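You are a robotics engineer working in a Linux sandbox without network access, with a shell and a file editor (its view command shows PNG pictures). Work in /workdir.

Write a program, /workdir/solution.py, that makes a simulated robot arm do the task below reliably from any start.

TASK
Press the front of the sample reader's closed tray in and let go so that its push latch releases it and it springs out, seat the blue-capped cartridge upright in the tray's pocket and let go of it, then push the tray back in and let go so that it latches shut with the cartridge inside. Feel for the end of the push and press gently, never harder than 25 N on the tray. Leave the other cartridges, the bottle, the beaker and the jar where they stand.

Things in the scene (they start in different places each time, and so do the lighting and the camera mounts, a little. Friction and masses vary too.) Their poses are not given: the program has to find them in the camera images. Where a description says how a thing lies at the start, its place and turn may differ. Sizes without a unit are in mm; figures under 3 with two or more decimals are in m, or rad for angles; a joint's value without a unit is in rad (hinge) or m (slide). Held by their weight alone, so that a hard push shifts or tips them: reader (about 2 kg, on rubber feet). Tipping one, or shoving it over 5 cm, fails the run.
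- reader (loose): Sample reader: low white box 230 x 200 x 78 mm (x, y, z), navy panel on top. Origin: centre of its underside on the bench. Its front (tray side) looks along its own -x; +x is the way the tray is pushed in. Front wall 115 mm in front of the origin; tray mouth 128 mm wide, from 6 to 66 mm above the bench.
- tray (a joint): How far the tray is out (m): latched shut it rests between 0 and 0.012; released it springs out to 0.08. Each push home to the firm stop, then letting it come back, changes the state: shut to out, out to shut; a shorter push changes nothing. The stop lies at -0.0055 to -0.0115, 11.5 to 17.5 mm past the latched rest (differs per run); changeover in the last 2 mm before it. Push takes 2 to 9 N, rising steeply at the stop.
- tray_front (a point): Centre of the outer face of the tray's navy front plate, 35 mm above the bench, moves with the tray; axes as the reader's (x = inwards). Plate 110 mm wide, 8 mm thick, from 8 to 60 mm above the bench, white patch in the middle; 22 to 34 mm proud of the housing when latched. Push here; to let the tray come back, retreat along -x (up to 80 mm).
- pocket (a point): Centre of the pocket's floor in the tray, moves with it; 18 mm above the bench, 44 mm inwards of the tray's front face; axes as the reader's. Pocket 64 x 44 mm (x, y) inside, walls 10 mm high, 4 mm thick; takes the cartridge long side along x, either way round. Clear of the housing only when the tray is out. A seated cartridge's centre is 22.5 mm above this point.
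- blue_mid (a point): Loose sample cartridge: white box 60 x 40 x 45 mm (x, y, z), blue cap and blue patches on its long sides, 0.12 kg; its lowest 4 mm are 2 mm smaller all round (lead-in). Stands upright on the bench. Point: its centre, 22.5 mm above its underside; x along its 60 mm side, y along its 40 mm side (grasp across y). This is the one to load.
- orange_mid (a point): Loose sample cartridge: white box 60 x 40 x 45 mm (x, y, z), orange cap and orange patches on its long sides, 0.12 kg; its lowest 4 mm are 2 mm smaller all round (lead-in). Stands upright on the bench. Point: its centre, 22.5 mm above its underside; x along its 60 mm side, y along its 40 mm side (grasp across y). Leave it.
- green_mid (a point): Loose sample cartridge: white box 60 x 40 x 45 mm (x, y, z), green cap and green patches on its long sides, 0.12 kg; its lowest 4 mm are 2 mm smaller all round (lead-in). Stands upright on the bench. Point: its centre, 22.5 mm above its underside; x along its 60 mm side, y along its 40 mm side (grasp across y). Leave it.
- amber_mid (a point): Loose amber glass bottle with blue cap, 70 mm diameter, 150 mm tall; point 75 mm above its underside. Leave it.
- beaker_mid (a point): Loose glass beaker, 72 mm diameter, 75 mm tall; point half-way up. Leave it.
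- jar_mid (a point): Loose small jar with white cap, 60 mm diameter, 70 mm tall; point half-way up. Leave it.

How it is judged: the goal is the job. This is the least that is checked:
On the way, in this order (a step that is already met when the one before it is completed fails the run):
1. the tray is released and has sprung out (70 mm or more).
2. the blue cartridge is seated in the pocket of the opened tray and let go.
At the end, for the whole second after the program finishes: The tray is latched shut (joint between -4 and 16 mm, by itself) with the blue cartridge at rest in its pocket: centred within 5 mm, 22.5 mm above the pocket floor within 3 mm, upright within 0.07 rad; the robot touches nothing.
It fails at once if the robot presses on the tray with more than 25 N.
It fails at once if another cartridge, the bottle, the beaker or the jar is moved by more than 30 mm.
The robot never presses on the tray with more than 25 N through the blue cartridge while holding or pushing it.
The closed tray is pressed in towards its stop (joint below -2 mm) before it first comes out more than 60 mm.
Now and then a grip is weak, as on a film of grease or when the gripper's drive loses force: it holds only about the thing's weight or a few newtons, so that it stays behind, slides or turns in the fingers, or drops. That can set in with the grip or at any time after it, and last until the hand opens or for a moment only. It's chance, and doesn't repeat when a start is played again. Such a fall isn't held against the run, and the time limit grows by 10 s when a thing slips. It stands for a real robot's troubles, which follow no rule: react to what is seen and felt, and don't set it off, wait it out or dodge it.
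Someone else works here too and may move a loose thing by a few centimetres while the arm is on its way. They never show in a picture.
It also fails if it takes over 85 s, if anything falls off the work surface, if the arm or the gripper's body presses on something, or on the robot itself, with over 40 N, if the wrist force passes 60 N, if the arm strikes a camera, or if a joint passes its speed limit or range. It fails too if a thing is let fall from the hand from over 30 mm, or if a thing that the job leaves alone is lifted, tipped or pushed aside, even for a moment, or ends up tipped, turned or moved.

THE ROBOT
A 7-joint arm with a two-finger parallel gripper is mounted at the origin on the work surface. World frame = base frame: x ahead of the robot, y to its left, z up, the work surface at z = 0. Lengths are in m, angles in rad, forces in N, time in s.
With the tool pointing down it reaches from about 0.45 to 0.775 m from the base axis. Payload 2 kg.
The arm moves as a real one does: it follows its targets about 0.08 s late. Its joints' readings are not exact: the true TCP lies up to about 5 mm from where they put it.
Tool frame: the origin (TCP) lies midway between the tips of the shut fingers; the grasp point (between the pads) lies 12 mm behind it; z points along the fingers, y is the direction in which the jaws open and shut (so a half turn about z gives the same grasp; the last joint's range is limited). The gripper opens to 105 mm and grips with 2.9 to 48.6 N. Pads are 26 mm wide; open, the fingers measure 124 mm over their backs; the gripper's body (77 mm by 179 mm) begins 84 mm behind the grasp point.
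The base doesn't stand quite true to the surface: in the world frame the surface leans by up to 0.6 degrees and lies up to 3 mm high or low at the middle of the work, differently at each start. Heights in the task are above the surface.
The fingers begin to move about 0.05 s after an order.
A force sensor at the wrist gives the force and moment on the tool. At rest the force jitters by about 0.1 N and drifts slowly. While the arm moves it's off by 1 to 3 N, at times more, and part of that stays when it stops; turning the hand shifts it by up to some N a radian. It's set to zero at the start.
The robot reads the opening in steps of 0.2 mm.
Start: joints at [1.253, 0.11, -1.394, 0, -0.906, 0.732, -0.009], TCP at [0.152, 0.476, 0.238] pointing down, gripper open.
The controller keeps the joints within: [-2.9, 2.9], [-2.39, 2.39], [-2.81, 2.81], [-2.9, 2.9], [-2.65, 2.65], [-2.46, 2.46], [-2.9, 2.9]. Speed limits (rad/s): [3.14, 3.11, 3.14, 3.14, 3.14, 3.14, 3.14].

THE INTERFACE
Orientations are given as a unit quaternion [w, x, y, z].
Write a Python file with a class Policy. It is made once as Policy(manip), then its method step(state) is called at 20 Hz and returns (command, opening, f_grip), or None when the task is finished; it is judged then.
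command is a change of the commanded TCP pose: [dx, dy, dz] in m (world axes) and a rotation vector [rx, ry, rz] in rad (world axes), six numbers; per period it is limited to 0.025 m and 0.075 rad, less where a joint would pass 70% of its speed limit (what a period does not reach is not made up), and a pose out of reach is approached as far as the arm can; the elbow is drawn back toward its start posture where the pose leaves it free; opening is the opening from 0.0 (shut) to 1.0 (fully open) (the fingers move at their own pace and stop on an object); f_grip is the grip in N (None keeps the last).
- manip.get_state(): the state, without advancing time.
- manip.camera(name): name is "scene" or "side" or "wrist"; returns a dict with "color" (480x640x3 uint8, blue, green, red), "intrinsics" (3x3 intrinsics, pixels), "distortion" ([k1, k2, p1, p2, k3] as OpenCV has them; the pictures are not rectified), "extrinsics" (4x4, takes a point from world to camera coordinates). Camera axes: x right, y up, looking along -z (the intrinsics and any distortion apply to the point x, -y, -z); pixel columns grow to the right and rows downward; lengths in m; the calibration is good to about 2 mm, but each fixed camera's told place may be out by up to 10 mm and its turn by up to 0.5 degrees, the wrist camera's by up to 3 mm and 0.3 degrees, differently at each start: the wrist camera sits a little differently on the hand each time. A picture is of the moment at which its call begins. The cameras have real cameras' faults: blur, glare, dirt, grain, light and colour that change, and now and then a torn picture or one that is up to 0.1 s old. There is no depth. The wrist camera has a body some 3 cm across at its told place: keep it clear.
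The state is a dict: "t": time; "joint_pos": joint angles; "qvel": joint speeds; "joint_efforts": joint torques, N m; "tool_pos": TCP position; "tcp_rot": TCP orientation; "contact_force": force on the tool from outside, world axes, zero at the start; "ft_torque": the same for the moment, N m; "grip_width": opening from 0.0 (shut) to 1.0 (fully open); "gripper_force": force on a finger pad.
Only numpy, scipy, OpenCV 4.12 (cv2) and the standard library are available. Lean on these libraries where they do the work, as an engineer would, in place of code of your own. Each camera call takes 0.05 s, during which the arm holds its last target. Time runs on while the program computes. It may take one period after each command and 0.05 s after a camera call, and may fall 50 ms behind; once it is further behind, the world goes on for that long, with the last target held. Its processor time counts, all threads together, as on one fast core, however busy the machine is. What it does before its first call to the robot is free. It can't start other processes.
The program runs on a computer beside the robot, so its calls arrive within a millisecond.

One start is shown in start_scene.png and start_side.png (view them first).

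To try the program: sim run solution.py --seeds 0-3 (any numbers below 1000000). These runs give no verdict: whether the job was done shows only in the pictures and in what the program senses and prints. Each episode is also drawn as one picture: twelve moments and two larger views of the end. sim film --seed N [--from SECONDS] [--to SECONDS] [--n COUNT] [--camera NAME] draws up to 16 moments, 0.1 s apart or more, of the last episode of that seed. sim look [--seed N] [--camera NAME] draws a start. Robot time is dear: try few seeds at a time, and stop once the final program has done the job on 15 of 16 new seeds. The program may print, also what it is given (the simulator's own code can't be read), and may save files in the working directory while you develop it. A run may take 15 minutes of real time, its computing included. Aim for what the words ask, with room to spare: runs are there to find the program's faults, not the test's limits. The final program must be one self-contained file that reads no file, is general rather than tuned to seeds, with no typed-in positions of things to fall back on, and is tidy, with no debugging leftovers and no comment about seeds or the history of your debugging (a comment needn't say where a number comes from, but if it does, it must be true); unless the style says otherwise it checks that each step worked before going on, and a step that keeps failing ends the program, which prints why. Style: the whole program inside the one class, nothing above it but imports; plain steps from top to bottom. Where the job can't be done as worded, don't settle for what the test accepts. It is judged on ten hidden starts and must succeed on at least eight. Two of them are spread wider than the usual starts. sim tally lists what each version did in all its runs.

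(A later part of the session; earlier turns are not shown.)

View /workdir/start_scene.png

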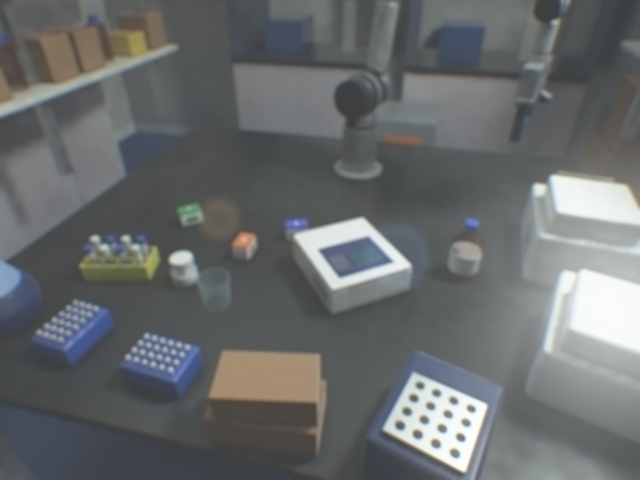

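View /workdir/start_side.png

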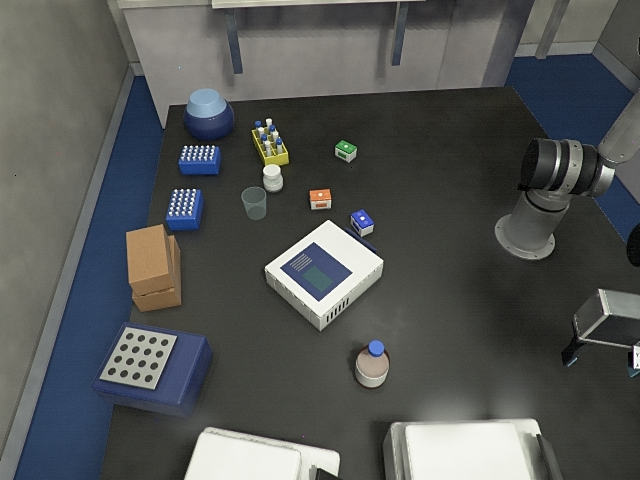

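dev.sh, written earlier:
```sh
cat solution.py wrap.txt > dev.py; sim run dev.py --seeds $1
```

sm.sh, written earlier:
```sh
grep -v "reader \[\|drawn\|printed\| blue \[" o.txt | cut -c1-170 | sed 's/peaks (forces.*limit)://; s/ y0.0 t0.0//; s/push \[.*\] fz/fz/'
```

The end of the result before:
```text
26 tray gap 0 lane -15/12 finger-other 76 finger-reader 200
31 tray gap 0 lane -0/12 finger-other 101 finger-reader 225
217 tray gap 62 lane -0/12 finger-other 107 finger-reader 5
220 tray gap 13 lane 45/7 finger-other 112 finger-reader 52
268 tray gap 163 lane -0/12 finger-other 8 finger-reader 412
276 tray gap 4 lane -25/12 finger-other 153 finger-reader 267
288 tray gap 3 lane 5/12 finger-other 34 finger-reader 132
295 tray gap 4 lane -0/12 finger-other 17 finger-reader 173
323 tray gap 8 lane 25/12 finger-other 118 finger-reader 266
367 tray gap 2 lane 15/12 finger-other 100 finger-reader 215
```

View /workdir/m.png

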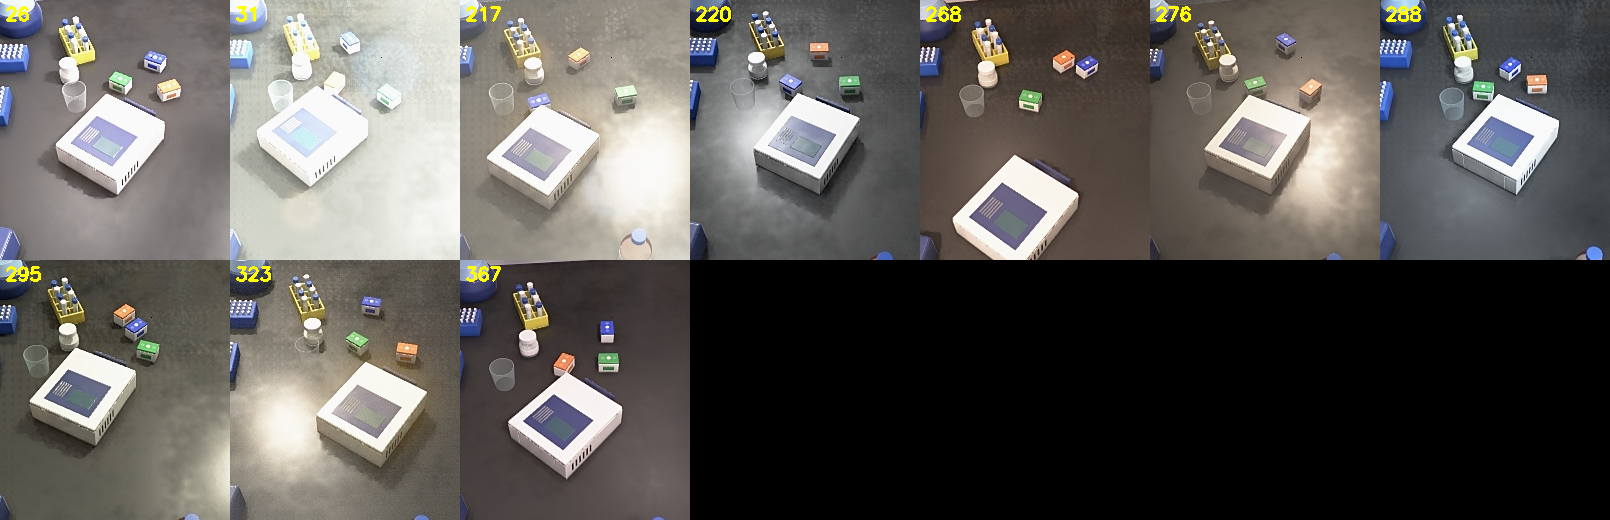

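```bash
cd /workdir; sh dev.sh 217,220,268,276,367 > o.txt; sh sm.sh; cat solution.py wrap.txt > devf.py; cat >> devf.py <<'E'

Dev=Policy
class Policy(Dev):
    def room_needed(s): return 0.025
E
sim run devf.py --seeds 288 | cut -c1-170
```

```text
seed 217: ran (48.17 s, 0.77 s of it while the program computed)
   {'wrist_N': 13.09, 'joint_speed': 0.26}
    16.3 press lane -0 min travel -13.4 fz 5.3 others {'green': [420.0, -181.0]}
    23.7 hold 0 [ -0.3  -1.5 -21.2] y-0.0 t0.0 ref [ 0.   1.1 -1. ] d [-0.1  0.   0.2] F 30.0
    25.9 hold 0 [ -0.3  -1.5 -21.2] y-0.0 t0.0 ref [ 0.   1.1 -1. ] d [-0.5 -0.6  0.2] F 30.0
    30.1 touch above lowest 3.6 maxF [1.2 1.  8.3]
    32.3 seated True [1.1 0.  0.6] y0.4 t0.0
    45.0 press lane -0 min travel -13.5 fz 6.3 others {'green': [420.0, -181.0]}
    Done at 46.8 s: the tray is latched with the blue cartridge in it.
    d/r_1799215731.63.pkl
seed 220: ran (49.13 s, 0.78 s of it while the program computed)
   {'wrist_N': 12.18, 'joint_speed': 0.38}
    15.2 press lane 45 min travel -9.8 fz 5.5 others {'green': [473.0, -208.0]}
    23.9 hold 0 [ -0.4   0.9 -21.3] ref [ 0.  1. -1.] d [-0.   0.2  0.1] F 30.0
    27.2 hold 0 [ -0.4   0.9 -21.3] ref [ 0.  1. -1.] d [-0.3  0.2  0.8] F 30.0
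    31.4 touch above lowest 3.6 maxF [2.6 1.4 8.6]
    33.6 seated True [ 0.7  0.8 -1.9] y0.2 t0.0
    45.9 press lane 45 min travel -9.8 fz 5.1 others {'green': [473.0, -208.0], 'orange': [550.0, -379.0]}
    Done at 47.7 s: the tray is latched with the blue cartridge in it.
    d/r_1799215729.93.pkl
seed 268: ran (48.41 s, 0.76 s of it while the program computed)
   {'wrist_N': 12.05, 'joint_speed': 0.21}
    14.4 press lane -0 min travel -5.6 fz 5.6 others {'green': [613.0, -183.0]}
    23.4 hold 0 [  0.2   1.  -21.4] y-0.0 t0.0 ref [ 0.1  0.5 -0.5] d [-0.3  0.2  0.1] F 30.0
    27.4 hold 0 [  0.2   1.  -21.4] y-0.0 t0.0 ref [ 0.1  0.5 -0.5] d [-0.5  0.5  0.2] F 30.0
    31.5 touch above lowest 4.5 maxF [1.5 0.7 7.9]
    33.6 seated True [ 0.5 -0.2  0.2] y0.2 t0.0
    45.3 press lane -0 min travel -5.6 fz 6.7 others {'green': [613.0, -184.0], 'orange': [486.0, -352.0]}
    Done at 47.0 s: the tray is latched with the blue cartridge in it.
    d/r_1799215729.82.pkl
seed 276: ran (49.11 s, 0.81 s of it while the program computed)
   {'wrist_N': 11.76, 'joint_speed': 0.31}; upsets: ['blue was moved 28 mm at 13.9 s']
    14.9 press lane -20 min travel -9.4 fz 5.4 others {'green': [601.0, -247.0], 'orange': [434.0, -202.0]}
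    23.9 hold 0 [  0.1   0.9 -20.7] ref [ 0.   0.8 -0.9] d [-0.1  0.2  0.1] F 30.0
    27.5 hold 0 [  0.1   0.9 -20.7] ref [ 0.   0.8 -0.9] d [-0.3 -0.2  0.4] F 30.0
    31.6 touch above lowest 4.9 maxF [1.5 0.7 7.9]
    33.8 seated True [ 0.3  0.1 -0.5] y0.1 t0.0
    46.0 press lane -20 min travel -9.5 fz 4.8 others {'green': [601.0, -248.0], 'orange': [434.0, -202.0]}
    Done at 47.7 s: the tray is latched with the blue cartridge in it.
    d/r_1799215731.45.pkl
seed 367: ran (48.16 s, 0.76 s of it while the program computed)
   {'wrist_N': 11.98, 'joint_speed': 0.39}; upsets: ['blue was moved 27 mm at 15.3 s']
    15.4 press lane -0 min travel -10.9 fz 6.5 others {'green': [488.0, -184.0], 'orange': [624.0, -184.0]}
    23.6 hold 0 [ -0.1  -1.5 -20.5] ref [ 0.   0.8 -0.8] d [-0.1  0.1  0.1] F 30.0
    26.4 hold 0 [ -0.1  -1.5 -20.5] ref [ 0.   0.8 -0.8] d [-0.1  0.1  0.5] F 30.0
    30.5 touch above lowest 4.5 maxF [1.2 0.5 8.9]
    32.6 seated True [-0.1  0.2 -0.5] y0.3 t0.0
    45.0 press lane -0 min travel -11.0 fz 5.5 others {'green': [488.0, -184.0], 'orange': [624.0, -184.0]}
    Done at 46.8 s: the tray is latched with the blue cartridge in it.
    d/r_1799215778.05.pkl
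5 run
seed 288: ran (51.81 s, 0.86 s of it while the program computed)
  peaks (forces smoothed over 0.04 s; joint_speed as a share of its limit): {'wrist_N': 15.96, 'joint_speed': 0.27}; upsets: ['blue was moved 19 mm at 7.7 s']
  printed:
    4.7 reader [595.1   2.3  -0. ] y53.6 t0.0 travel 6.8
    18.7 press lane 15 min travel -37.4 push [13.8 13.6 13.6 13.6 13.6 13.4 13.5 13.5  5.2] fz 8.0 others {'green': [648.0, -217.0], 'orange': [481.0, -235.0]}
    21.1 reader [609.6  22.9  -0.1] y53.4 t0.0 travel 79.9
    22.9 blue [ 570.8 -328.9   -0.4] y46.0 t0.0
    27.3 hold 0 [ -0.3   1.3 -21.1] y-0.0 t0.0 ref [ 0.   0.6 -0.6] d [-0.1  0.1  0.2] F 30.0
    30.1 hold 0 [ -0.3   1.3 -21.1] y-0.0 t0.0 ref [ 0.   0.6 -0.6] d [-0.3  0.4  0.4] F 30.0
    34.0 touch above lowest 5.4 maxF [1.7 0.6 8.7]
    36.1 reader [609.7  22.9  -0.2] y53.3 t0.0 travel 80.0
    36.1 seated True [-0.2  0.4 -0.3] y0.1 t0.0
    48.7 press lane -0 min travel -11.8 push [ 7.   6.7  7.   7.5 10.5 10.7 10.7 10.7  4.6] fz 4.8 others {'green': [650.0, -217.0], 'orange': [482.0, -236.0]}
    50.4 reader [609.5  23.   -0.2] y53.4 t0.0 travel 6.9
    Done at 50.4 s: the tray is latched with the blue cartridge in it.
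    d/r_1799215839.11.pkl
seed 288 drawn, picture: /workdir/pics/film_46_288.png
1 run
```

```bash
cd /workdir; cat -n solution.py | sed -n 1,470p | cut -c3-
```

```bash
cd /workdir; cat -n solution.py | sed -n '471,$p' | cut -c3-; awk 'length>120{print FILENAME": "FNR}' solution.py
```

```text
   1	import cv2
   2	import numpy as np
   3	from scipy.ndimage import gaussian_filter
   4	from scipy.optimize import least_squares
   5	from scipy.spatial.transform import Rotation
   6	
   7	
   8	class Policy:
   9	    """Opens the sample reader's tray, seats the blue cartridge in it and latches it shut.
  10	
  11	    job() lists the steps. Whatever moves the arm is a generator that yields one command a period.
  12	    Poses are 4x4 matrices; the reader's and a cartridge's have their origin mid-underside.
  13	    The hand always points down, and its yaw is the direction in which the wrist camera sits.
  14	    """
  15	
  16	    PERIOD = 0.05
  17	    READER_HALF, READER_TOP = (0.115, 0.100), 0.078
  18	    PANEL_X, PANEL_HALF = 0.029, (0.058, 0.068)
  19	    PLATE_X, PLATE_HALF_WIDTH, PLATE_TOP = -0.137, 0.055, 0.060  # outer face, at zero travel
  20	    POCKET_INSET, POCKET_FLOOR, POCKET_RIM = 0.044, 0.018, 0.028
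  21	    FULL_TRAVEL, LATCHED_TRAVEL = 0.080, 0.012
  22	    OUT_ABOVE, SHUT_BELOW = 0.068, 0.018  # on the travel as the camera reads it
  23	    CAP_HALF, CAP_TOP = (0.030, 0.020), 0.045
  24	
  25	    FULL_OPENING, GRASP_OPENING, GRIP_FORCE = 0.105, 0.055, 30.0
  26	    FINGER_HALF = (0.014, 0.012)  # the shut fingers, seen from above
  27	    GRASP_HEIGHT = 0.020          # fingertips above the cartridge's underside
  28	    PUSH_HEIGHT, TRAVEL_HEIGHT = 0.032, 0.110
  29	    STAND_OFF = 0.009             # between fingers and tray before a push
  30	    TRAY_FORCE_LIMIT = 19.0
  31	    TRIES = 4
  32	
  33	    class Failure(Exception):
  34	        """A step that cannot be completed."""
  35	
  36	    def __init__(self, manip):
  37	        cv2.setNumThreads(1)
  38	        self.manip = manip
  39	        self.state = manip.get_state()
  40	        self.target = np.array(self.state["tool_pos"])
  41	        self.target_rot = Rotation.from_quat(self.state["tcp_rot"], scalar_first=True)
  42	        self.opening = 0.0
  43	        self.reader = None      # the reader's pose
  44	        self.travel = None      # how far the tray is out
  45	        self.blue = None        # the blue cartridge's pose when last seen
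  46	        self.candidates = []    # where the fixed cameras see something like it
  47	        self.others = {}        # poses of the other cartridges seen so far, by colour
  48	        self.held = None        # the blue cartridge's pose in the hand's frame, while it is held
  49	        self.held_edges = None  # where its cap's edges showed when it was grasped
  50	        self.overview = None    # the side camera's picture of the bench
  51	        self.steps = self.job()
  52	
  53	    def step(self, state):
  54	        self.state = state
  55	        try:
  56	            return next(self.steps, None)
  57	        except self.Failure as reason:
  58	            print(f"Stopped at {state['t']:.1f} s: {reason}")
  59	            return None
  60	
  61	    # ---------------------------------------------------------------- the job
  62	
  63	    def job(self):
  64	        self.find_things_roughly()
  65	        yield from self.move(self.target + [0, 0, 0.02])
  66	        yield from self.inspect_reader()
  67	        yield from self.open_tray()
  68	        yield from self.load_cartridge()
  69	        yield from self.shut_tray()
  70	        print(f"Done at {self.state['t']:.1f} s: the tray is latched with the blue cartridge in it.")
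  71	
  72	    def clear_the_way(self):
  73	        """Set the blue cartridge aside if it stands in front of the tray."""
  74	        for _ in range(self.TRIES):
  75	            blue = self.find_cartridge((yield from self.survey_bench()), "blue")
  76	            if blue is None:
  77	                return
  78	            self.blue = blue
  79	            if self.gap(self.tray_sweep(0.045), [blue]) > 0.015:
  80	                return
  81	            print("The blue cartridge stands in the tray's way: setting it aside.")
  82	            yield from self.pick_up()
  83	            yield from self.set_aside(margin=0.014)
  84	            yield from self.inspect_reader()
  85	        raise self.Failure("the blue cartridge could not be moved out of the tray's way")
  86	
  87	    def open_tray(self):
  88	        for attempt in range(self.TRIES):
  89	            yield from self.clear_the_way()
  90	            if self.travel <= self.OUT_ABOVE:
  91	                yield from self.press_tray(attempt, self.room_needed())
  92	                yield from self.inspect_reader()
  93	            if self.travel > self.OUT_ABOVE:
  94	                return
  95	            print(f"The tray is only {self.travel * 1000:.0f} mm out: pressing again.")
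  96	        raise self.Failure("the tray does not spring out")
  97	
  98	    def load_cartridge(self):
  99	        for _ in range(self.TRIES):
 100	            from_bench = yield from self.pick_up()
 101	            if from_bench:  # picked off anything else it may be askew, and is stood straight first
 102	                yield from self.put_in_pocket()
 103	            if self.still_held():
 104	                yield from self.set_aside(margin=0.028)  # it may have slid down to the fingertips
 105	            if self.is_seated((yield from self.inspect_reader())):
 106	                return
 107	            print("The cartridge is not in the pocket: picking it up again.")
 108	        raise self.Failure("the blue cartridge could not be seated in the pocket")
 109	
 110	    def shut_tray(self):
 111	        for attempt in range(self.TRIES):
 112	            yield from self.survey_bench()
 113	            yield from self.press_tray(attempt)
 114	            shot = yield from self.inspect_reader()
 115	            if self.travel < self.SHUT_BELOW:
 116	                return
 117	            print(f"The tray is still {self.travel * 1000:.0f} mm out: pressing again.")
 118	            if self.travel > self.OUT_ABOVE and not self.is_seated(shot):
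 119	                yield from self.load_cartridge()
 120	        raise self.Failure("the tray does not latch")
 121	
 122	    # ---------------------------------------------------------------- the tray
 123	
 124	    def inspect_reader(self):
 125	        """Measure the reader's pose and the tray's travel from above; return the picture."""
 126	        for _ in range(self.TRIES):
 127	            yield from self.go_to(self.at(self.reader, -0.175, -0.018, 0.14), self.yaw(self.reader), 0.0)
 128	            shot = yield from self.wrist_picture()
 129	            if self.update_reader(shot):
 130	                self.travel = self.measure_travel(shot)
 131	                if not np.isnan(self.travel):
 132	                    return shot
 133	        raise self.Failure("the wrist camera cannot make out the reader")
 134	
 135	    def survey_bench(self):
 136	        """Note the other cartridges that stand in front of the tray; return the picture."""
 137	        yield from self.go_to(self.at(self.reader, -0.29, 0, 0.25), self.yaw(self.reader))
 138	        shot = yield from self.wrist_picture()
 139	        self.note_other_cartridges(shot)
 140	        return shot
 141	
 142	    def tray_sweep(self, extra=0.0):
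 143	        """Points covering the bench that the tray passes over, and `extra` beyond."""
 144	        end = self.PLATE_X - self.FULL_TRAVEL - extra
 145	        return self.patch(self.reader, end, self.PLATE_X, -self.PLATE_HALF_WIDTH, self.PLATE_HALF_WIDTH)
 146	
 147	    def finger_lane(self, shift=0.0):
 148	        """The line along which to push (its y on the reader), and its gap to the other cartridges."""
 149	        end = self.PLATE_X - self.FULL_TRAVEL - 2 * self.FINGER_HALF[0] - self.STAND_OFF + shift
 150	        half = self.FINGER_HALF[1]
 151	        lanes = sorted(np.arange(-0.045, 0.046, 0.005), key=abs)
 152	        gaps = [min(0.012, self.gap(self.patch(self.reader, end, self.PLATE_X, y - half, y + half),
 153	                                    self.others.values())) for y in lanes]
 154	        return lanes[np.argmax(gaps)], max(gaps)
 155	
 156	    def room_needed(self):
 157	        """How far the reader must slide back for tray and fingers to miss the other cartridges."""
 158	        for shift in np.arange(0, 0.036, 0.005):
 159	            if self.gap(self.tray_sweep(-shift), self.others.values()) > 0.004 \
 160	                    and self.finger_lane(shift)[1] > 0.005:
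 161	                if shift:
 162	                    print(f"Another cartridge is in the tray's way: easing the reader {shift * 1000:.0f} mm back.")
 163	                return shift
 164	        raise self.Failure("a cartridge that must be left alone blocks the tray")
 165	
 166	    def press_tray(self, attempt, shift=0.0):
 167	        """Push the tray to its stop with the shut fingers, then back away and let it follow."""
 168	        lane, _ = self.finger_lane(shift)
 169	        inwards = self.reader[:3, 0]
 170	
 171	        def touching(travel, height=self.PUSH_HEIGHT):
 172	            return self.at(self.reader, self.PLATE_X - travel - self.FINGER_HALF[0], lane, height)
 173	
 174	        start = np.clip(self.travel + 0.008, self.LATCHED_TRAVEL, self.FULL_TRAVEL) + self.STAND_OFF
 175	        yield from self.go_to(touching(start, 0.075), self.yaw(self.reader), 0.0)
 176	        if not (yield from self.move(touching(start), speed=0.035, force_limit=4.5)):
 177	            return
 178	        yield from self.wait(0.2)
 179	
 180	        # The reader slides at not much more than the spring's force, so the stop is felt as a
 181	        # rise over the force of the last few millimetres, and the push is bounded in length.
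 182	        zero, level = self.force(), self.target[2]
 183	        history = []
 184	        speed, stop_at = 0.0, None
 185	        while self.target @ inwards < touching(-0.024 - shift) @ inwards:
 186	            force = self.force() - zero
 187	            push, travel = -force @ inwards, (touching(0) - self.state["tool_pos"]) @ inwards
 188	            history.append((travel, push))
 189	            spring = [f for t, f in history if 0.0015 < t - travel < 0.005]
 190	            pressing = travel < 0.001 and min(spring, default=0) > 1.2
 191	            if stop_at is None and pressing and push > np.median(spring) + 2.0 + attempt:
 192	                stop_at = travel
 193	            jammed = travel > 0.015 and push > np.interp(travel, (0.025, 0.045), (10.0, 7.5)) + attempt
 194	            if jammed or np.linalg.norm(force) > self.TRAY_FORCE_LIMIT:
 195	                break
 196	            if travel <= (-0.017 - shift if stop_at is None else stop_at - shift):
 197	                break
 198	            speed = min(speed + 0.004, np.clip(1.5 * (travel - 0.010), 0.008, 0.035))
 199	            drag_down = 0.6 * push if travel < 0.020 else 0.0  # helps the reader's feet to grip
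 200	            goal = self.target + inwards * speed * self.PERIOD + [0, 0, 0.00004 * (force[2] - drag_down)]
 201	            goal[2] = np.clip(goal[2], level - 0.005, level + 0.005)
 202	            yield self.command(goal)
 203	        yield from self.wait(0.1)
 204	        yield from self.move(touching(self.FULL_TRAVEL + 0.006 - shift), speed=0.06, force_limit=np.inf)
 205	
 206	    # ---------------------------------------------------------------- the cartridge
 207	
 208	    def locate_blue(self):
 209	        """Bring the wrist camera over the blue cartridge and measure its pose."""
 210	        last_seen = [] if self.blue is None else [self.blue]
 211	        for guess in self.places_to_look(last_seen):
 212	            for height in (0.19, 0.14, 0.14):
 213	                yaw = self.grasp_yaw(guess)
 214	                view = self.frame(guess[0, 3], guess[1, 3], 0, yaw)
 215	                yield from self.go_to(self.at(view, -0.07, -0.018, height), yaw, self.GRASP_OPENING)
 216	                shot = yield from self.wrist_picture()
 217	                self.note_other_cartridges(shot)
 218	                found = self.find_cartridge(shot, "blue")
 219	                if found is None:
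 220	                    break
 221	                if np.linalg.norm((found - guess)[:2, 3]) < 0.025:
 222	                    self.blue, self.candidates = found, []
 223	                    return
 224	                guess = found
 225	        raise self.Failure("no upright blue cartridge can be found")
 226	
 227	    def places_to_look(self, last_seen):
 228	        yield from last_seen
 229	        yield from self.candidates[:1]
 230	        self.candidates = self.blue_candidates([self.picture("side"), self.picture("scene")])
 231	        yield from self.candidates
 232	
 233	    def grasp_yaw(self, cartridge):
 234	        """Of the two ways round to grasp, the one that leaves the last joint most room."""
 235	        easiest = (np.arctan2(cartridge[1, 3], cartridge[0, 3]) + self.yaw(self.reader)) / 2
 236	        return easiest + (self.yaw(cartridge) - easiest + np.pi / 2) % np.pi - np.pi / 2
 237	
 238	    def pick_up(self):
 239	        """Grasp the blue cartridge and lift it a little; return whether it stood on the bench."""
 240	        for _ in range(self.TRIES):
 241	            yield from self.locate_blue()
 242	            yaw = self.grasp_yaw(self.blue)
 243	            self.blue = self.frame(*self.blue[:3, 3], yaw)
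 244	            yield from self.go_to(self.at(self.blue, 0, 0, self.CAP_TOP + 0.022), yaw)
 245	            if not self.confirm_blue((yield from self.wrist_picture())):
 246	                print("The cartridge is no longer where it was seen.")
 247	                continue
 248	            grasp = self.at(self.blue, 0, 0, self.GRASP_HEIGHT)
 249	            if not (yield from self.move(grasp, speed=0.05, force_limit=5.0)):
 250	                print("The fingers touched something on the way down.")
 251	                continue
 252	            yield from self.wait(0.1)
 253	            yield from self.set_fingers(0.0)
 254	
 255	            # The pads centre the cartridge sideways; the camera shows where that is in its own view.
 256	            shot = yield from self.wrist_picture(settle=0.1)
 257	            pose = self.hand() @ self.frame(*(np.linalg.inv(self.hand()) @ self.blue)[:3, 3], 0)
 258	            pose = pose @ self.cap_correction(shot, pose)
 259	            if np.isnan(pose).any() or abs(self.finger_gap() - 2 * self.CAP_HALF[1]) > 0.003:
 260	                print("The fingers did not close on the cartridge.")
 261	                yield from self.let_go()
 262	                continue
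 263	            self.held, self.held_edges = np.linalg.inv(self.hand()) @ pose, self.cap_edges(shot, pose)
 264	            yield from self.move(grasp + [0, 0, 0.015], speed=0.05)
 265	            if self.slide_in_hand((yield from self.wrist_picture(settle=0.25))) == 0:
 266	                return self.blue[2, 3] < self.reader[2, 3] + 0.012
 267	            print("The cartridge slipped on lifting: gripping it again.")
 268	            if self.finger_gap() > self.CAP_HALF[1]:
 269	                yield from self.lower_until_touch(grasp[2])
 270	            yield from self.let_go()
 271	        raise self.Failure("the blue cartridge could not be picked up")
 272	
 273	    def confirm_blue(self, shot):
 274	        """From just above the cartridge, check that it is still in place and correct its pose."""
 275	        correction = self.cap_correction(shot, self.blue)
 276	        if not np.all(abs(correction[1:3, 3]) < (0.005, 0.018)):
 277	            return False
 278	        self.blue = self.blue @ correction
 279	        return np.all(abs(self.cap_edges(shot, self.blue)) < 0.004)
 280	
 281	    def cap_correction(self, shot, pose):
 282	        """The sideways and upward shift that brings a pose under the hand onto the cap's edges.
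 283	
 284	        Seen from straight above, the cap's size gives its height only roughly; this slanted view does better.
 285	        """
 286	        left, front, rear = self.cap_edges(shot, pose)
 287	        return self.frame(0, left, -(front + rear) / self.parallax(shot, pose).sum(), 0)
 288	
 289	    def parallax(self, shot, pose):
 290	        """How far forward the cap's front and rear edges seem to move for each metre it is lowered."""
 291	        eye = np.linalg.solve(pose, np.r_[shot["eye"], 1])
 292	        return (eye[0] - np.array([1, -1]) * self.CAP_HALF[0]) / (eye[2] - self.CAP_TOP)
 293	
 294	    def slide_in_hand(self, shot):
 295	        """How far the cartridge has slid straight down between the pads; None if it is gone or askew."""
 296	        pose = self.hand() @ self.held
 297	        _, front, rear = self.cap_edges(shot, pose) - self.held_edges
 298	        front_rate, rear_rate = self.parallax(shot, pose)
 299	        slide = rear / rear_rate if rear > 0.002 else 0
 300	        straight = abs(front - slide * front_rate - 0.0005) < 0.002 and rear > -0.0017
 301	        return slide if straight and self.finger_gap() > self.CAP_HALF[1] else None
 302	
 303	    def carry_to(self, x, y):
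 304	        """Carry the cartridge over a place, square to the reader; False if it drops."""
 305	        height = self.reader[2, 3] + self.TRAVEL_HEIGHT
 306	        yield from self.go_to(np.array([x, y, height]), self.yaw(self.reader), speed=0.17)
 307	        return self.still_held()
 308	
 309	    def still_held(self):
 310	        """Whether the fingers have the cartridge; if they have just lost it, note where."""
 311	        if self.held is not None and self.finger_gap() < self.CAP_HALF[1]:
 312	            print("The cartridge dropped.")
 313	            self.held = None
 314	            self.blue = self.frame(*self.state["tool_pos"][:2], 0, self.yaw(self.hand()))
 315	        return self.held is not None
 316	
 317	    def pocket(self):
 318	        """The pose of the pocket's floor when the tray is out."""
 319	        return self.reader @ self.frame(self.PLATE_X - self.FULL_TRAVEL + self.POCKET_INSET, 0, self.POCKET_FLOOR, 0)
 320	
 321	    def put_in_pocket(self):
 322	        """Lower the held cartridge into the pocket and let go. It stays in the hand if it will not go in."""
 323	        for _ in range(self.TRIES):
 324	            if not (yield from self.carry_to(*self.pocket()[:2, 3])):
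 325	                return
 326	            shot = yield from self.wrist_picture()
 327	            if self.update_reader(shot):
 328	                break
 329	        else:
 330	            raise self.Failure("the wrist camera cannot make out the reader")
 331	        slide = self.slide_in_hand(shot)
 332	        if slide is None:
 333	            print("The cartridge has slipped in the fingers.")
 334	            return
 335	
 336	        # Cartridge and reader are both placed by the wrist camera, so its errors largely cancel.
 337	        self.blue = self.pocket()
 338	        seat = self.at(self.blue, *([0, 0, slide] - self.held[:3, 3]))
 339	        above_rim = seat + [0, 0, self.POCKET_RIM - self.POCKET_FLOOR + 0.006]
 340	        yield from self.move(np.r_[seat[:2], self.target[2] - 0.010], self.yaw(self.blue), speed=0.06)
 341	        if not self.still_held() or not (yield from self.move(above_rim, speed=0.03, force_limit=4.5)):
 342	            print("The cartridge did not get down to the pocket.")
 343	            return
 344	
 345	        # Feel for the pocket's floor, straight down first and then a little to each side.
 346	        heights = {}
 347	        for nudge in [(0, 0), (0.003, 0), (-0.003, 0), (0, 0.003), (0, -0.003), None]:
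 348	            enough = 0.003 if nudge else 0.007  # the last try goes back to where it got deepest
 349	            nudge = nudge or min(heights, key=heights.get)
 350	            yield from self.move(above_rim + self.blue[:3, :2] @ nudge, speed=0.03, force_limit=4.5)
 351	            if not self.still_held():
 352	                return
 353	            yield from self.lower_until_touch(seat[2] - 0.005)
 354	            heights[nudge] = self.state["tool_pos"][2] - seat[2]
 355	            if heights[nudge] < enough:
 356	                yield from self.let_go()
 357	                return
 358	            print("The cartridge stands on the pocket's rim.")
 359	            yield from self.move(np.r_[self.target[:2], above_rim[2]], speed=0.03, force_limit=np.inf)
 360	
 361	    def is_seated(self, shot):
 362	        pose = self.find_cartridge(shot, "blue", self.pocket()[2, 3])
 363	        if pose is None:
 364	            return False
 365	        self.blue = pose
 366	        offset = np.linalg.inv(self.pocket()) @ pose
 367	        cap = self.plan_view(shot, "blue channel", pose @ self.frame(0, 0, self.CAP_TOP, 0), self.CAP_HALF, 0.002)
 368	        overexposed = np.percentile(cap, 60) > 245
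 369	        return (np.all(abs(offset[:2, 3]) < 0.0035) and abs(offset[1, 0]) < 0.12
 370	                and offset[2, 3] < (0.014 if overexposed else 0.004))
 371	
 372	    def set_aside(self, margin):
 373	        """Stand the held cartridge on a free part of the bench, creeping down the last `margin`."""
 374	        spot = self.free_spot()
 375	        if not (yield from self.carry_to(*spot[:2])):
 376	            return
 377	        self.blue = self.frame(*spot, self.yaw(self.reader))
 378	        yield from self.move(spot + [0, 0, self.GRASP_HEIGHT + margin], speed=0.06, force_limit=4.5)
 379	        if self.still_held():
 380	            yield from self.lower_until_touch(spot[2] + 0.010)
 381	            yield from self.let_go()
 382	
 383	    def free_spot(self):
 384	        """The barest bit of bench beside the tray that is within reach and clear of the cartridges."""
 385	        spots = [self.at(self.reader, x, y, 0) for x in (-0.19, -0.22, -0.25) for y in (0.125, 0.15, -0.125, -0.15)]
 386	        spots = [s for s in spots if self.gap(s[None, :2], self.others.values()) > 0.055]
 387	        if not spots:
 388	            raise self.Failure("there is no free place to stand the blue cartridge")
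 389	
 390	        def cost(spot):
 391	            view = self.plan_view(self.overview, "white", self.frame(*spot, 0), (0.05, 0.05), 0.003)
 392	            clutter = abs(gaussian_filter(view, 1) - gaussian_filter(view, 3)).max()
 393	            return clutter + 100 * max(0, 0.45 - np.hypot(*spot[:2]))
 394	
 395	        return min(spots, key=cost)
 396	
 397	    def lower_until_touch(self, lowest):
 398	        """Creep down until the held cartridge rests on something, giving way to sideways forces."""
 399	        yield from self.wait(0.15)
 400	        zero = self.force()
 401	        while self.target[2] > lowest and self.force()[2] - zero[2] < 3.0:
 402	            side = (self.force() - zero)[:2]
 403	            give = np.clip(0.0001 * (side - np.clip(side, -1.5, 1.5)), -0.0003, 0.0003)
 404	            yield self.command(self.target + np.r_[give, -0.010 * self.PERIOD])
 405	        yield self.command(np.r_[self.target[:2], self.state["tool_pos"][2] - 0.0003])
 406	        yield from self.wait(0.1)
 407	
 408	    def let_go(self):
 409	        self.held = None
 410	        yield from self.set_fingers(self.GRASP_OPENING)
 411	        yield from self.move(self.target + [0, 0, 0.045], speed=0.12, force_limit=np.inf)
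 412	
 413	    # ---------------------------------------------------------------- motion
 414	
 415	    def command(self, pos, rot=None):
 416	        rot = self.target_rot if rot is None else rot
 417	        change = np.r_[pos - self.target, (rot * self.target_rot.inv()).as_rotvec()]
 418	        self.target, self.target_rot = np.array(pos), rot
 419	        return change, self.opening / self.FULL_OPENING, self.GRIP_FORCE
 420	
 421	    def wait(self, seconds):
 422	        for _ in range(round(seconds / self.PERIOD)):
 423	            yield self.command(self.target)
 424	
 425	    def set_fingers(self, opening):
 426	        self.opening = opening
 427	        yield from self.wait(0.35)
 428	
 429	    def move(self, pos, yaw=None, speed=0.22, force_limit=12.0):
 430	        """Move in a straight line; stop and return False on touching something or dropping the load."""
 431	        start, start_rot, zero = self.target, self.target_rot, self.force()
 432	        end_rot = start_rot if yaw is None else Rotation.from_euler("yz", [np.pi, yaw])
 433	        turn = (end_rot * start_rot.inv()).as_rotvec()
 434	        seconds = max(np.linalg.norm(pos - start) / speed, np.linalg.norm(turn) / 0.9)
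 435	        if seconds < 0.005:
 436	            return True
 437	        for u in np.linspace(0, 1, int(seconds / self.PERIOD) + 5)[1:]:
 438	            if self.held is not None and self.finger_gap() < self.CAP_HALF[1]:
 439	                return False
 440	            u = u * u * (3 - 2 * u)
 441	            yield self.command(start + (pos - start) * u, Rotation.from_rotvec(turn * u) * start_rot)
 442	            if np.linalg.norm(self.force() - zero) > force_limit:
 443	                yield self.command(self.state["tool_pos"])
 444	                return False
 445	        return True
 446	
 447	    def go_to(self, pos, yaw, opening=None, speed=0.22):
 448	        """Rise clear of the things on the bench, cross over to a place and come down to it."""
 449	        clear = self.reader[2, 3] + self.TRAVEL_HEIGHT
 450	        if self.target[2] < clear - 0.005:
 451	            yield from self.move(np.r_[self.target[:2], clear], speed=0.13, force_limit=np.inf)
 452	        if opening is not None:
 453	            self.opening = opening
 454	        for waypoint, pace in ((np.r_[pos[:2], max(pos[2], clear)], speed), (pos, 0.12)):
 455	            arrived = yield from self.move(waypoint, yaw, pace)
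 456	            if self.held is not None and not self.still_held():
 457	                return
 458	            if not arrived:
 459	                raise self.Failure("the hand ran into something")
 460	
 461	    def force(self):
 462	        return np.array(self.state["contact_force"])
 463	
 464	    def finger_gap(self):
 465	        return self.state["grip_width"] * self.FULL_OPENING
 466	
 467	    def hand(self):
 468	        """The measured TCP pose, with z up and x towards the wrist camera."""
 469	        pose = np.eye(4)
 470	        pose[:3, :3] = Rotation.from_quat(self.state["tcp_rot"], scalar_first=True).as_matrix() * [-1, 1, -1]
```

```text
 471	        pose[:3, 3] = self.state["tool_pos"]
 472	        return pose
 473	
 474	    # ---------------------------------------------------------------- vision
 475	
 476	    def picture(self, name, count=2):
 477	        """An undistorted mean of a few frames, its colour layers, its 3x4 projection and the camera's place."""
 478	        frames = [self.manip.camera(name) for _ in range(count)]
 479	        intrinsics, extrinsics = np.array(frames[-1]["intrinsics"]), np.array(frames[-1]["extrinsics"])
 480	        image = np.mean([f["color"] for f in frames], axis=0, dtype=np.float32)
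 481	        image = cv2.undistort(image, intrinsics, np.array(frames[-1]["distortion"]))
 482	        return {**self.layers(image), "image": image,
 483	                "projection": intrinsics @ np.diag([1, -1, -1]) @ extrinsics[:3],
 484	                "eye": np.linalg.inv(extrinsics)[:3, 3]}
 485	
 486	    def wrist_picture(self, settle=0.4):
 487	        yield from self.wait(settle)
 488	        shot = self.picture("wrist")
 489	        self.state = self.manip.get_state()
 490	        return shot
 491	
 492	    @staticmethod
 493	    def layers(image):
 494	        """How strongly each pixel shows each colour; for the caps' colours, never less than the bench."""
 495	        blue, green, red = cv2.split(image)
 496	        caps = {"blue": blue - green, "green": green - np.maximum(blue, red),
 497	                "orange": np.minimum(red - blue, 3 * (red - green))}
 498	        caps = {colour: np.maximum(layer, np.median(layer[::8, ::8])) for colour, layer in caps.items()}
 499	        return {**caps, "white": (green + red) / 2, "blue channel": blue}
 500	
 501	    def plan_view(self, shot, layer, plane, half, step):
 502	        """A layer of a picture over a rectangle in the x-y plane of a pose, `step` metres a pixel."""
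 503	        to_plane = np.array([[step, 0, -half[0]], [0, step, -half[1]], [0, 0, 0], [0, 0, 1]])
 504	        size = tuple(round(2 * h / step) + 1 for h in half)
 505	        return cv2.warpPerspective(shot[layer], shot["projection"] @ plane @ to_plane, size,
 506	                                   flags=cv2.INTER_LINEAR | cv2.WARP_INVERSE_MAP, borderMode=cv2.BORDER_REPLICATE)
 507	
 508	    def match(self, view, template, yaws, plane, half, step):
 509	        """Slide a turned template over a plan view: each pixel's best score, its yaw and its place."""
 510	        centre = ((template.shape[1] - 1) / 2, (template.shape[0] - 1) / 2)
 511	        scores = np.array([cv2.filter2D(view, -1, cv2.warpAffine(
 512	            template, cv2.getRotationMatrix2D(centre, -np.degrees(yaw), 1), template.shape)) for yaw in yaws])
 513	        rows, cols = np.indices(view.shape).reshape(2, -1)
 514	        places = self.at(plane, cols * step - half[0], rows * step - half[1], 0)[:, :2]
 515	        return scores.max(0).ravel(), yaws[scores.argmax(0)].ravel() + self.yaw(plane), places
 516	
 517	    @staticmethod
 518	    def box_image(radius, step, half, x=0.0):
 519	        grid = np.arange(-round(radius / step), round(radius / step) + 1) * step
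 520	        across, along = (np.clip((h - abs(g)) / step + 0.5, 0, 1) for h, g in ((half[1], grid), (half[0], grid - x)))
 521	        return np.float32(np.outer(across, along))
 522	
 523	    def cap_template(self, step):
 524	        cap = self.box_image(0.054, step, self.CAP_HALF)
 525	        ring = self.box_image(0.054, step, np.add(self.CAP_HALF, 0.01)) - cap
 526	        return cap / cap.sum() - ring / ring.sum()
 527	
 528	    def find_things_roughly(self):
 529	        """Find the reader by its white top and navy panel, and the blue cap, in the fixed cameras."""
 530	        shots = [self.picture("side"), self.picture("scene")]
 531	        self.overview = shots[0]
 532	        plane, half, step = self.frame(0.6, 0, self.READER_TOP, 0), (0.35, 0.5), 0.005
 533	        view = 0
 534	        for shot in shots:
 535	            detail = self.plan_view(shot, "white", plane, half, step)
 536	            detail -= gaussian_filter(detail, 3)
 537	            view = view + detail / (np.sqrt(gaussian_filter(detail ** 2, 5)) + 3)
 538	        template = self.box_image(0.18, step, self.READER_HALF) - self.box_image(0.18, step, self.PANEL_HALF, self.PANEL_X)
 539	        template -= gaussian_filter(template, 2.5)
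 540	        scores, yaws, places = self.match(view, template / abs(template).sum(),
 541	                                          np.radians(np.arange(-180, 180, 4)), plane, half, step)
 542	        best = scores.argmax()
 543	        if scores[best] < 0.6:
 544	            raise self.Failure("the reader is not to be seen")
 545	        self.reader = self.frame(*places[best], 0, yaws[best])
 546	        self.candidates = self.blue_candidates(shots)
 547	
 548	    def blue_candidates(self, shots):
 549	        """The likeliest places of the blue cartridge within reach, best first."""
 550	        plane, half, step = self.frame(0.55, 0, self.CAP_TOP, 0), (0.3, 0.6), 0.003
 551	        view = sum(self.plan_view(shot, "blue", plane, half, step) for shot in shots)
 552	        scores, yaws, places = self.match(view, self.cap_template(step), np.radians(np.arange(0, 180, 10)), plane, half, step)
 553	        scores[self.on_reader(places) | (abs(np.hypot(*places.T) - 0.57) > 0.24)] = -np.inf
 554	        found = []
 555	        for _ in range(3):
 556	            best = scores.argmax()
 557	            found.append(self.frame(*places[best], 0, yaws[best]))
 558	            scores[np.linalg.norm(places - places[best], axis=1) < 0.07] = -np.inf
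 559	        return found
 560	
 561	    def on_reader(self, places):
 562	        return np.all(abs((places - self.reader[:2, 3]) @ self.reader[:2, :2]) < np.add(self.READER_HALF, 0.01), axis=1)
 563	
 564	    def find_cartridge(self, shot, colour, level=None):
 565	        """The pose of an upright cartridge in a wrist picture, or None."""
 566	        level = self.reader[2, 3] if level is None else level
 567	        depth, step = shot["eye"][2] - level - self.CAP_TOP, 0.003
 568	        plane = self.frame(*shot["eye"][:2], level + self.CAP_TOP, self.yaw(self.hand())) @ self.frame(-0.08 * depth, 0, 0, 0)
 569	        half = (0.3 * depth + 0.02, 0.65 * depth)
 570	        scores, yaws, places = self.match(self.plan_view(shot, colour, plane, half, step), self.cap_template(step),
 571	                                          np.radians(np.arange(0, 180, 10)), plane, half, step)
 572	        scores[self.on_reader(places)] = -np.inf
 573	        best = scores.argmax()
 574	        if scores[best] < 10:
 575	            return None
 576	        guess = self.frame(*places[best], level, yaws[best])
 577	        pose = self.fit_cap(shot, colour, guess, tilt=0)
 578	        if pose is None and colour == "blue":
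 579	            pose = self.fit_cap(shot, colour, guess, tilt=0.1)
 580	        return pose
 581	
 582	    def note_other_cartridges(self, shot):
 583	        for colour in ("green", "orange"):
 584	            pose = self.find_cartridge(shot, colour)
 585	            if pose is not None:
 586	                self.others[colour] = pose
 587	
 588	    def fit_cap(self, shot, colour, pose, tilt):
 589	        """Refine a cartridge's pose on its cap's outline, allowing some tilt; None if it does not fit."""
 590	        corners = np.array([[1, -1], [1, 1], [-1, 1], [-1, -1], [1, -1]]) * self.CAP_HALF
 591	        fitted, seen = self.fit_outline(shot, colour, pose, corners, self.CAP_TOP,
 592	                                        (1, 1, 0.01 if colour == "blue" else 0, tilt, tilt, 1), (0.008, 0.003, 0.002))
 593	        plausible = -0.025 < fitted[2, 3] - pose[2, 3] < 0.040
 594	        return fitted if plausible and np.count_nonzero(seen > 0.008) >= 3 and seen.sum() > 0.09 else None
 595	
 596	    def cap_edges(self, shot, pose):
 597	        """How far the left (along y), front and rear (along x) edges of the blue cap lie from a pose's.
 598	
 599	        They are read where neither the camera's bracket hides them nor the finger mirrors them.
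 600	        An edge that is not seen is NaN.
 601	        """
 602	        x, y = self.CAP_HALF
 603	        left = self.blue_edge(shot, pose @ self.frame(x - 0.010, y, self.CAP_TOP, np.pi / 2), 0.009, 0.007)
 604	        pose = pose @ self.frame(0, np.nan_to_num(left), self.CAP_TOP, 0)
 605	        front = self.blue_edge(shot, pose @ self.frame(x, 0, 0, 0), 0.012, 0.016)
 606	        rear = -self.blue_edge(shot, pose @ self.frame(-x, y - 0.0045, 0, np.pi), 0.012, 0.0025)
 607	        return np.array([left, front, rear])
 608	
 609	    def blue_edge(self, shot, plane, reach, half_length):
 610	        """Where along a pose's x axis blue gives way to something else; NaN if it does not."""
 611	        step = 0.00025
 612	        profile = self.plan_view(shot, "blue", plane, (reach, half_length), step).mean(0)
 613	        fall = -gaussian_filter(profile, 3, order=1, mode="nearest")
 614	        if fall.max() < 0.3:
 615	            return np.nan
 616	        index = np.arange(len(fall))
 617	        weights = np.maximum(fall - 0.6 * fall.max(), 0) * (abs(index - fall.argmax()) < 10)
 618	        return np.average(index, weights=weights) * step - reach
 619	
 620	    def update_reader(self, shot):
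 621	        """Fit the front part of the reader's top; True if it was seen well and about where expected."""
 622	        x, y = np.subtract(self.READER_HALF, 0.001)  # the rounded rim makes the top look smaller
 623	        corners = np.array([[0, y], [-x, y], [-x, -y], [0, -y]])
 624	        pose, seen = self.fit_outline(shot, "white", self.reader, corners, self.READER_TOP,
 625	                                      (1, 1, 0.01, 0, 0, 1), (0.045, 0.015, 0.005, 0.003))
 626	        if seen[1] < 0.08:
 627	            return False
 628	        moved = np.linalg.norm((pose - self.reader)[:2] @ [-x, 0, 0, 1])
 629	        self.reader = self.frame(*pose[:3, 3], self.yaw(pose))
 630	        return moved < 0.012 and seen.min() > 0.015
 631	
 632	    def measure_travel(self, shot):
 633	        """How far the tray is out, from the outer edge of its navy plate beside the pocket."""
 634	        midway = self.FULL_TRAVEL / 2
 635	        strip = self.reader @ self.frame(self.PLATE_X - midway, 0.04, self.PLATE_TOP, np.pi)
 636	        return midway + self.blue_edge(shot, strip, midway + 0.008, 0.011)
 637	
 638	    def fit_outline(self, shot, colour, pose, corners, height, slack, reaches):
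 639	        """Refine a pose so that a level outline (anticlockwise) lies where a colour falls off.
 640	
 641	        slack is how far each of x, y, z, roll, pitch, yaw may be off; reaches are the search
 642	        distances of the passes. Returns the pose and the length of each side that was confirmed.
 643	        """
 644	        spacing, slack = 0.001, np.maximum(slack, 1e-4)
 645	        points, sides = [], []
 646	        for side, (a, b) in enumerate(zip(corners, corners[1:])):
 647	            line = np.linspace(a, b, round(np.linalg.norm(b - a) / spacing) + 1)[3:-3]
 648	            points += list(line)
 649	            sides += [side] * len(line)
 650	        points, sides = np.array(points), np.array(sides)
 651	        along = np.diff(corners, axis=0)[sides]
 652	        along /= np.linalg.norm(along, axis=1, keepdims=True)
 653	        outward = along[:, ::-1] * [1, -1]
 654	        linear = 255 * cv2.pow(shot["image"] / 255, 2.2)  # blur does not shift an edge in linear light
 655	        image = gaussian_filter(self.layers(linear)[colour], 1.0)
 656	        pivot = self.frame(0, 0, height, 0)
 657	
 658	        def moved(change):
 659	            shift = np.eye(4)
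 660	            shift[:3, :3], shift[:3, 3] = Rotation.from_rotvec(change[3:]).as_matrix(), change[:3]
 661	            return pose @ pivot @ shift
 662	
 663	        def misses(change, rays):
 664	            top = moved(change)
 665	            eye, rays = (shot["eye"] - top[:3, 3]) @ top[:3, :3], rays @ top[:3, :3]
 666	            hits = eye[:2] - rays[:, :2] * eye[2] / rays[:, 2:]
 667	            return np.sum((hits - points) * outward, axis=1)
 668	
 669	        change = np.zeros(6)
 670	        for reach in reaches:
 671	            offsets = np.linspace(-reach, reach, 61)
 672	            grid = points[:, None] + offsets[:, None] * outward[:, None]
 673	            pixels = self.at(moved(change), grid[..., 0], grid[..., 1], 0) @ shot["projection"][:, :3].T + shot["projection"][:, 3]
 674	            profiles = cv2.remap(image, np.float32(pixels[..., :2] / pixels[..., 2:]), None, cv2.INTER_LINEAR,
 675	                                 borderValue=np.nan)
 676	            fall = np.nan_to_num(-gaussian_filter(profiles, (1.2, 1.5), order=(0, 1), mode="nearest"))
 677	            peak = fall.max(1)
 678	            weights = np.maximum(fall - 0.6 * peak[:, None], 0) * (abs(np.arange(61) - fall.argmax(1)[:, None]) < 20)
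 679	            edge = points + outward * (weights @ offsets / (weights.sum(1) + 1e-9))[:, None]
 680	            good = (peak > 0.3 * np.percentile(peak, 85)) & (peak > 0.05) & (abs(fall.argmax(1) - 30) < 28)
 681	            rays = self.at(moved(change), edge[:, 0], edge[:, 1], 0) - shot["eye"]
 682	            change = least_squares(lambda c: np.r_[misses(c, rays)[good] / (reach / 8), np.divide(c, slack)],
 683	                                   change, x_scale=np.minimum(slack, 0.02), max_nfev=20,
 684	                                   loss=lambda z: self.robust_loss(z, good.sum())).x
 685	        confirmed = good & (abs(misses(change, rays)) < 0.001)
 686	        return moved(change) @ np.linalg.inv(pivot), spacing * np.bincount(sides, confirmed)
 687	
 688	    @staticmethod
 689	    def robust_loss(squares, count):
 690	        """Cauchy loss on the first `count` residuals, plain squares on the rest."""
 691	        loss = np.array([squares, np.ones_like(squares), np.zeros_like(squares)])
 692	        z = 1 + squares[:count]
 693	        loss[:, :count] = np.log(z), 1 / z, -1 / z ** 2
 694	        return loss
 695	
 696	    # ---------------------------------------------------------------- geometry
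 697	
 698	    @staticmethod
 699	    def frame(x, y, z, yaw):
 700	        c, s = np.cos(yaw), np.sin(yaw)
 701	        return np.array([[c, -s, 0, x], [s, c, 0, y], [0, 0, 1, z], [0, 0, 0, 1]])
 702	
 703	    @staticmethod
 704	    def at(pose, x, y, z):
 705	        """World coordinates of a point (or arrays of points) given in a pose's frame."""
 706	        return np.stack(np.broadcast_arrays(x, y, z), axis=-1) @ pose[:3, :3].T + pose[:3, 3]
 707	
 708	    @staticmethod
 709	    def yaw(pose):
 710	        return np.arctan2(pose[1, 0], pose[0, 0])
 711	
 712	    def patch(self, pose, x0, x1, y0, y1):
 713	        """Points about 3 mm apart that cover a rectangle in a pose's frame, as world x and y."""
 714	        x, y = np.meshgrid(*(np.linspace(a, b, int((b - a) / 0.003) + 2) for a, b in ((x0, x1), (y0, y1))))
 715	        return self.at(pose, x.ravel(), y.ravel(), 0)[:, :2]
 716	
 717	    def gap(self, points, cartridges):
 718	        """The least distance over the bench from some points to the given cartridges."""
 719	        gaps = [np.linalg.norm(np.maximum(abs((points - c[:2, 3]) @ c[:2, :2]) - self.CAP_HALF, 0), axis=1).min()
 720	                for c in cartridges]
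 721	        return min(gaps, default=np.inf)
solution.py: 538
solution.py: 552
solution.py: 568
solution.py: 673
```

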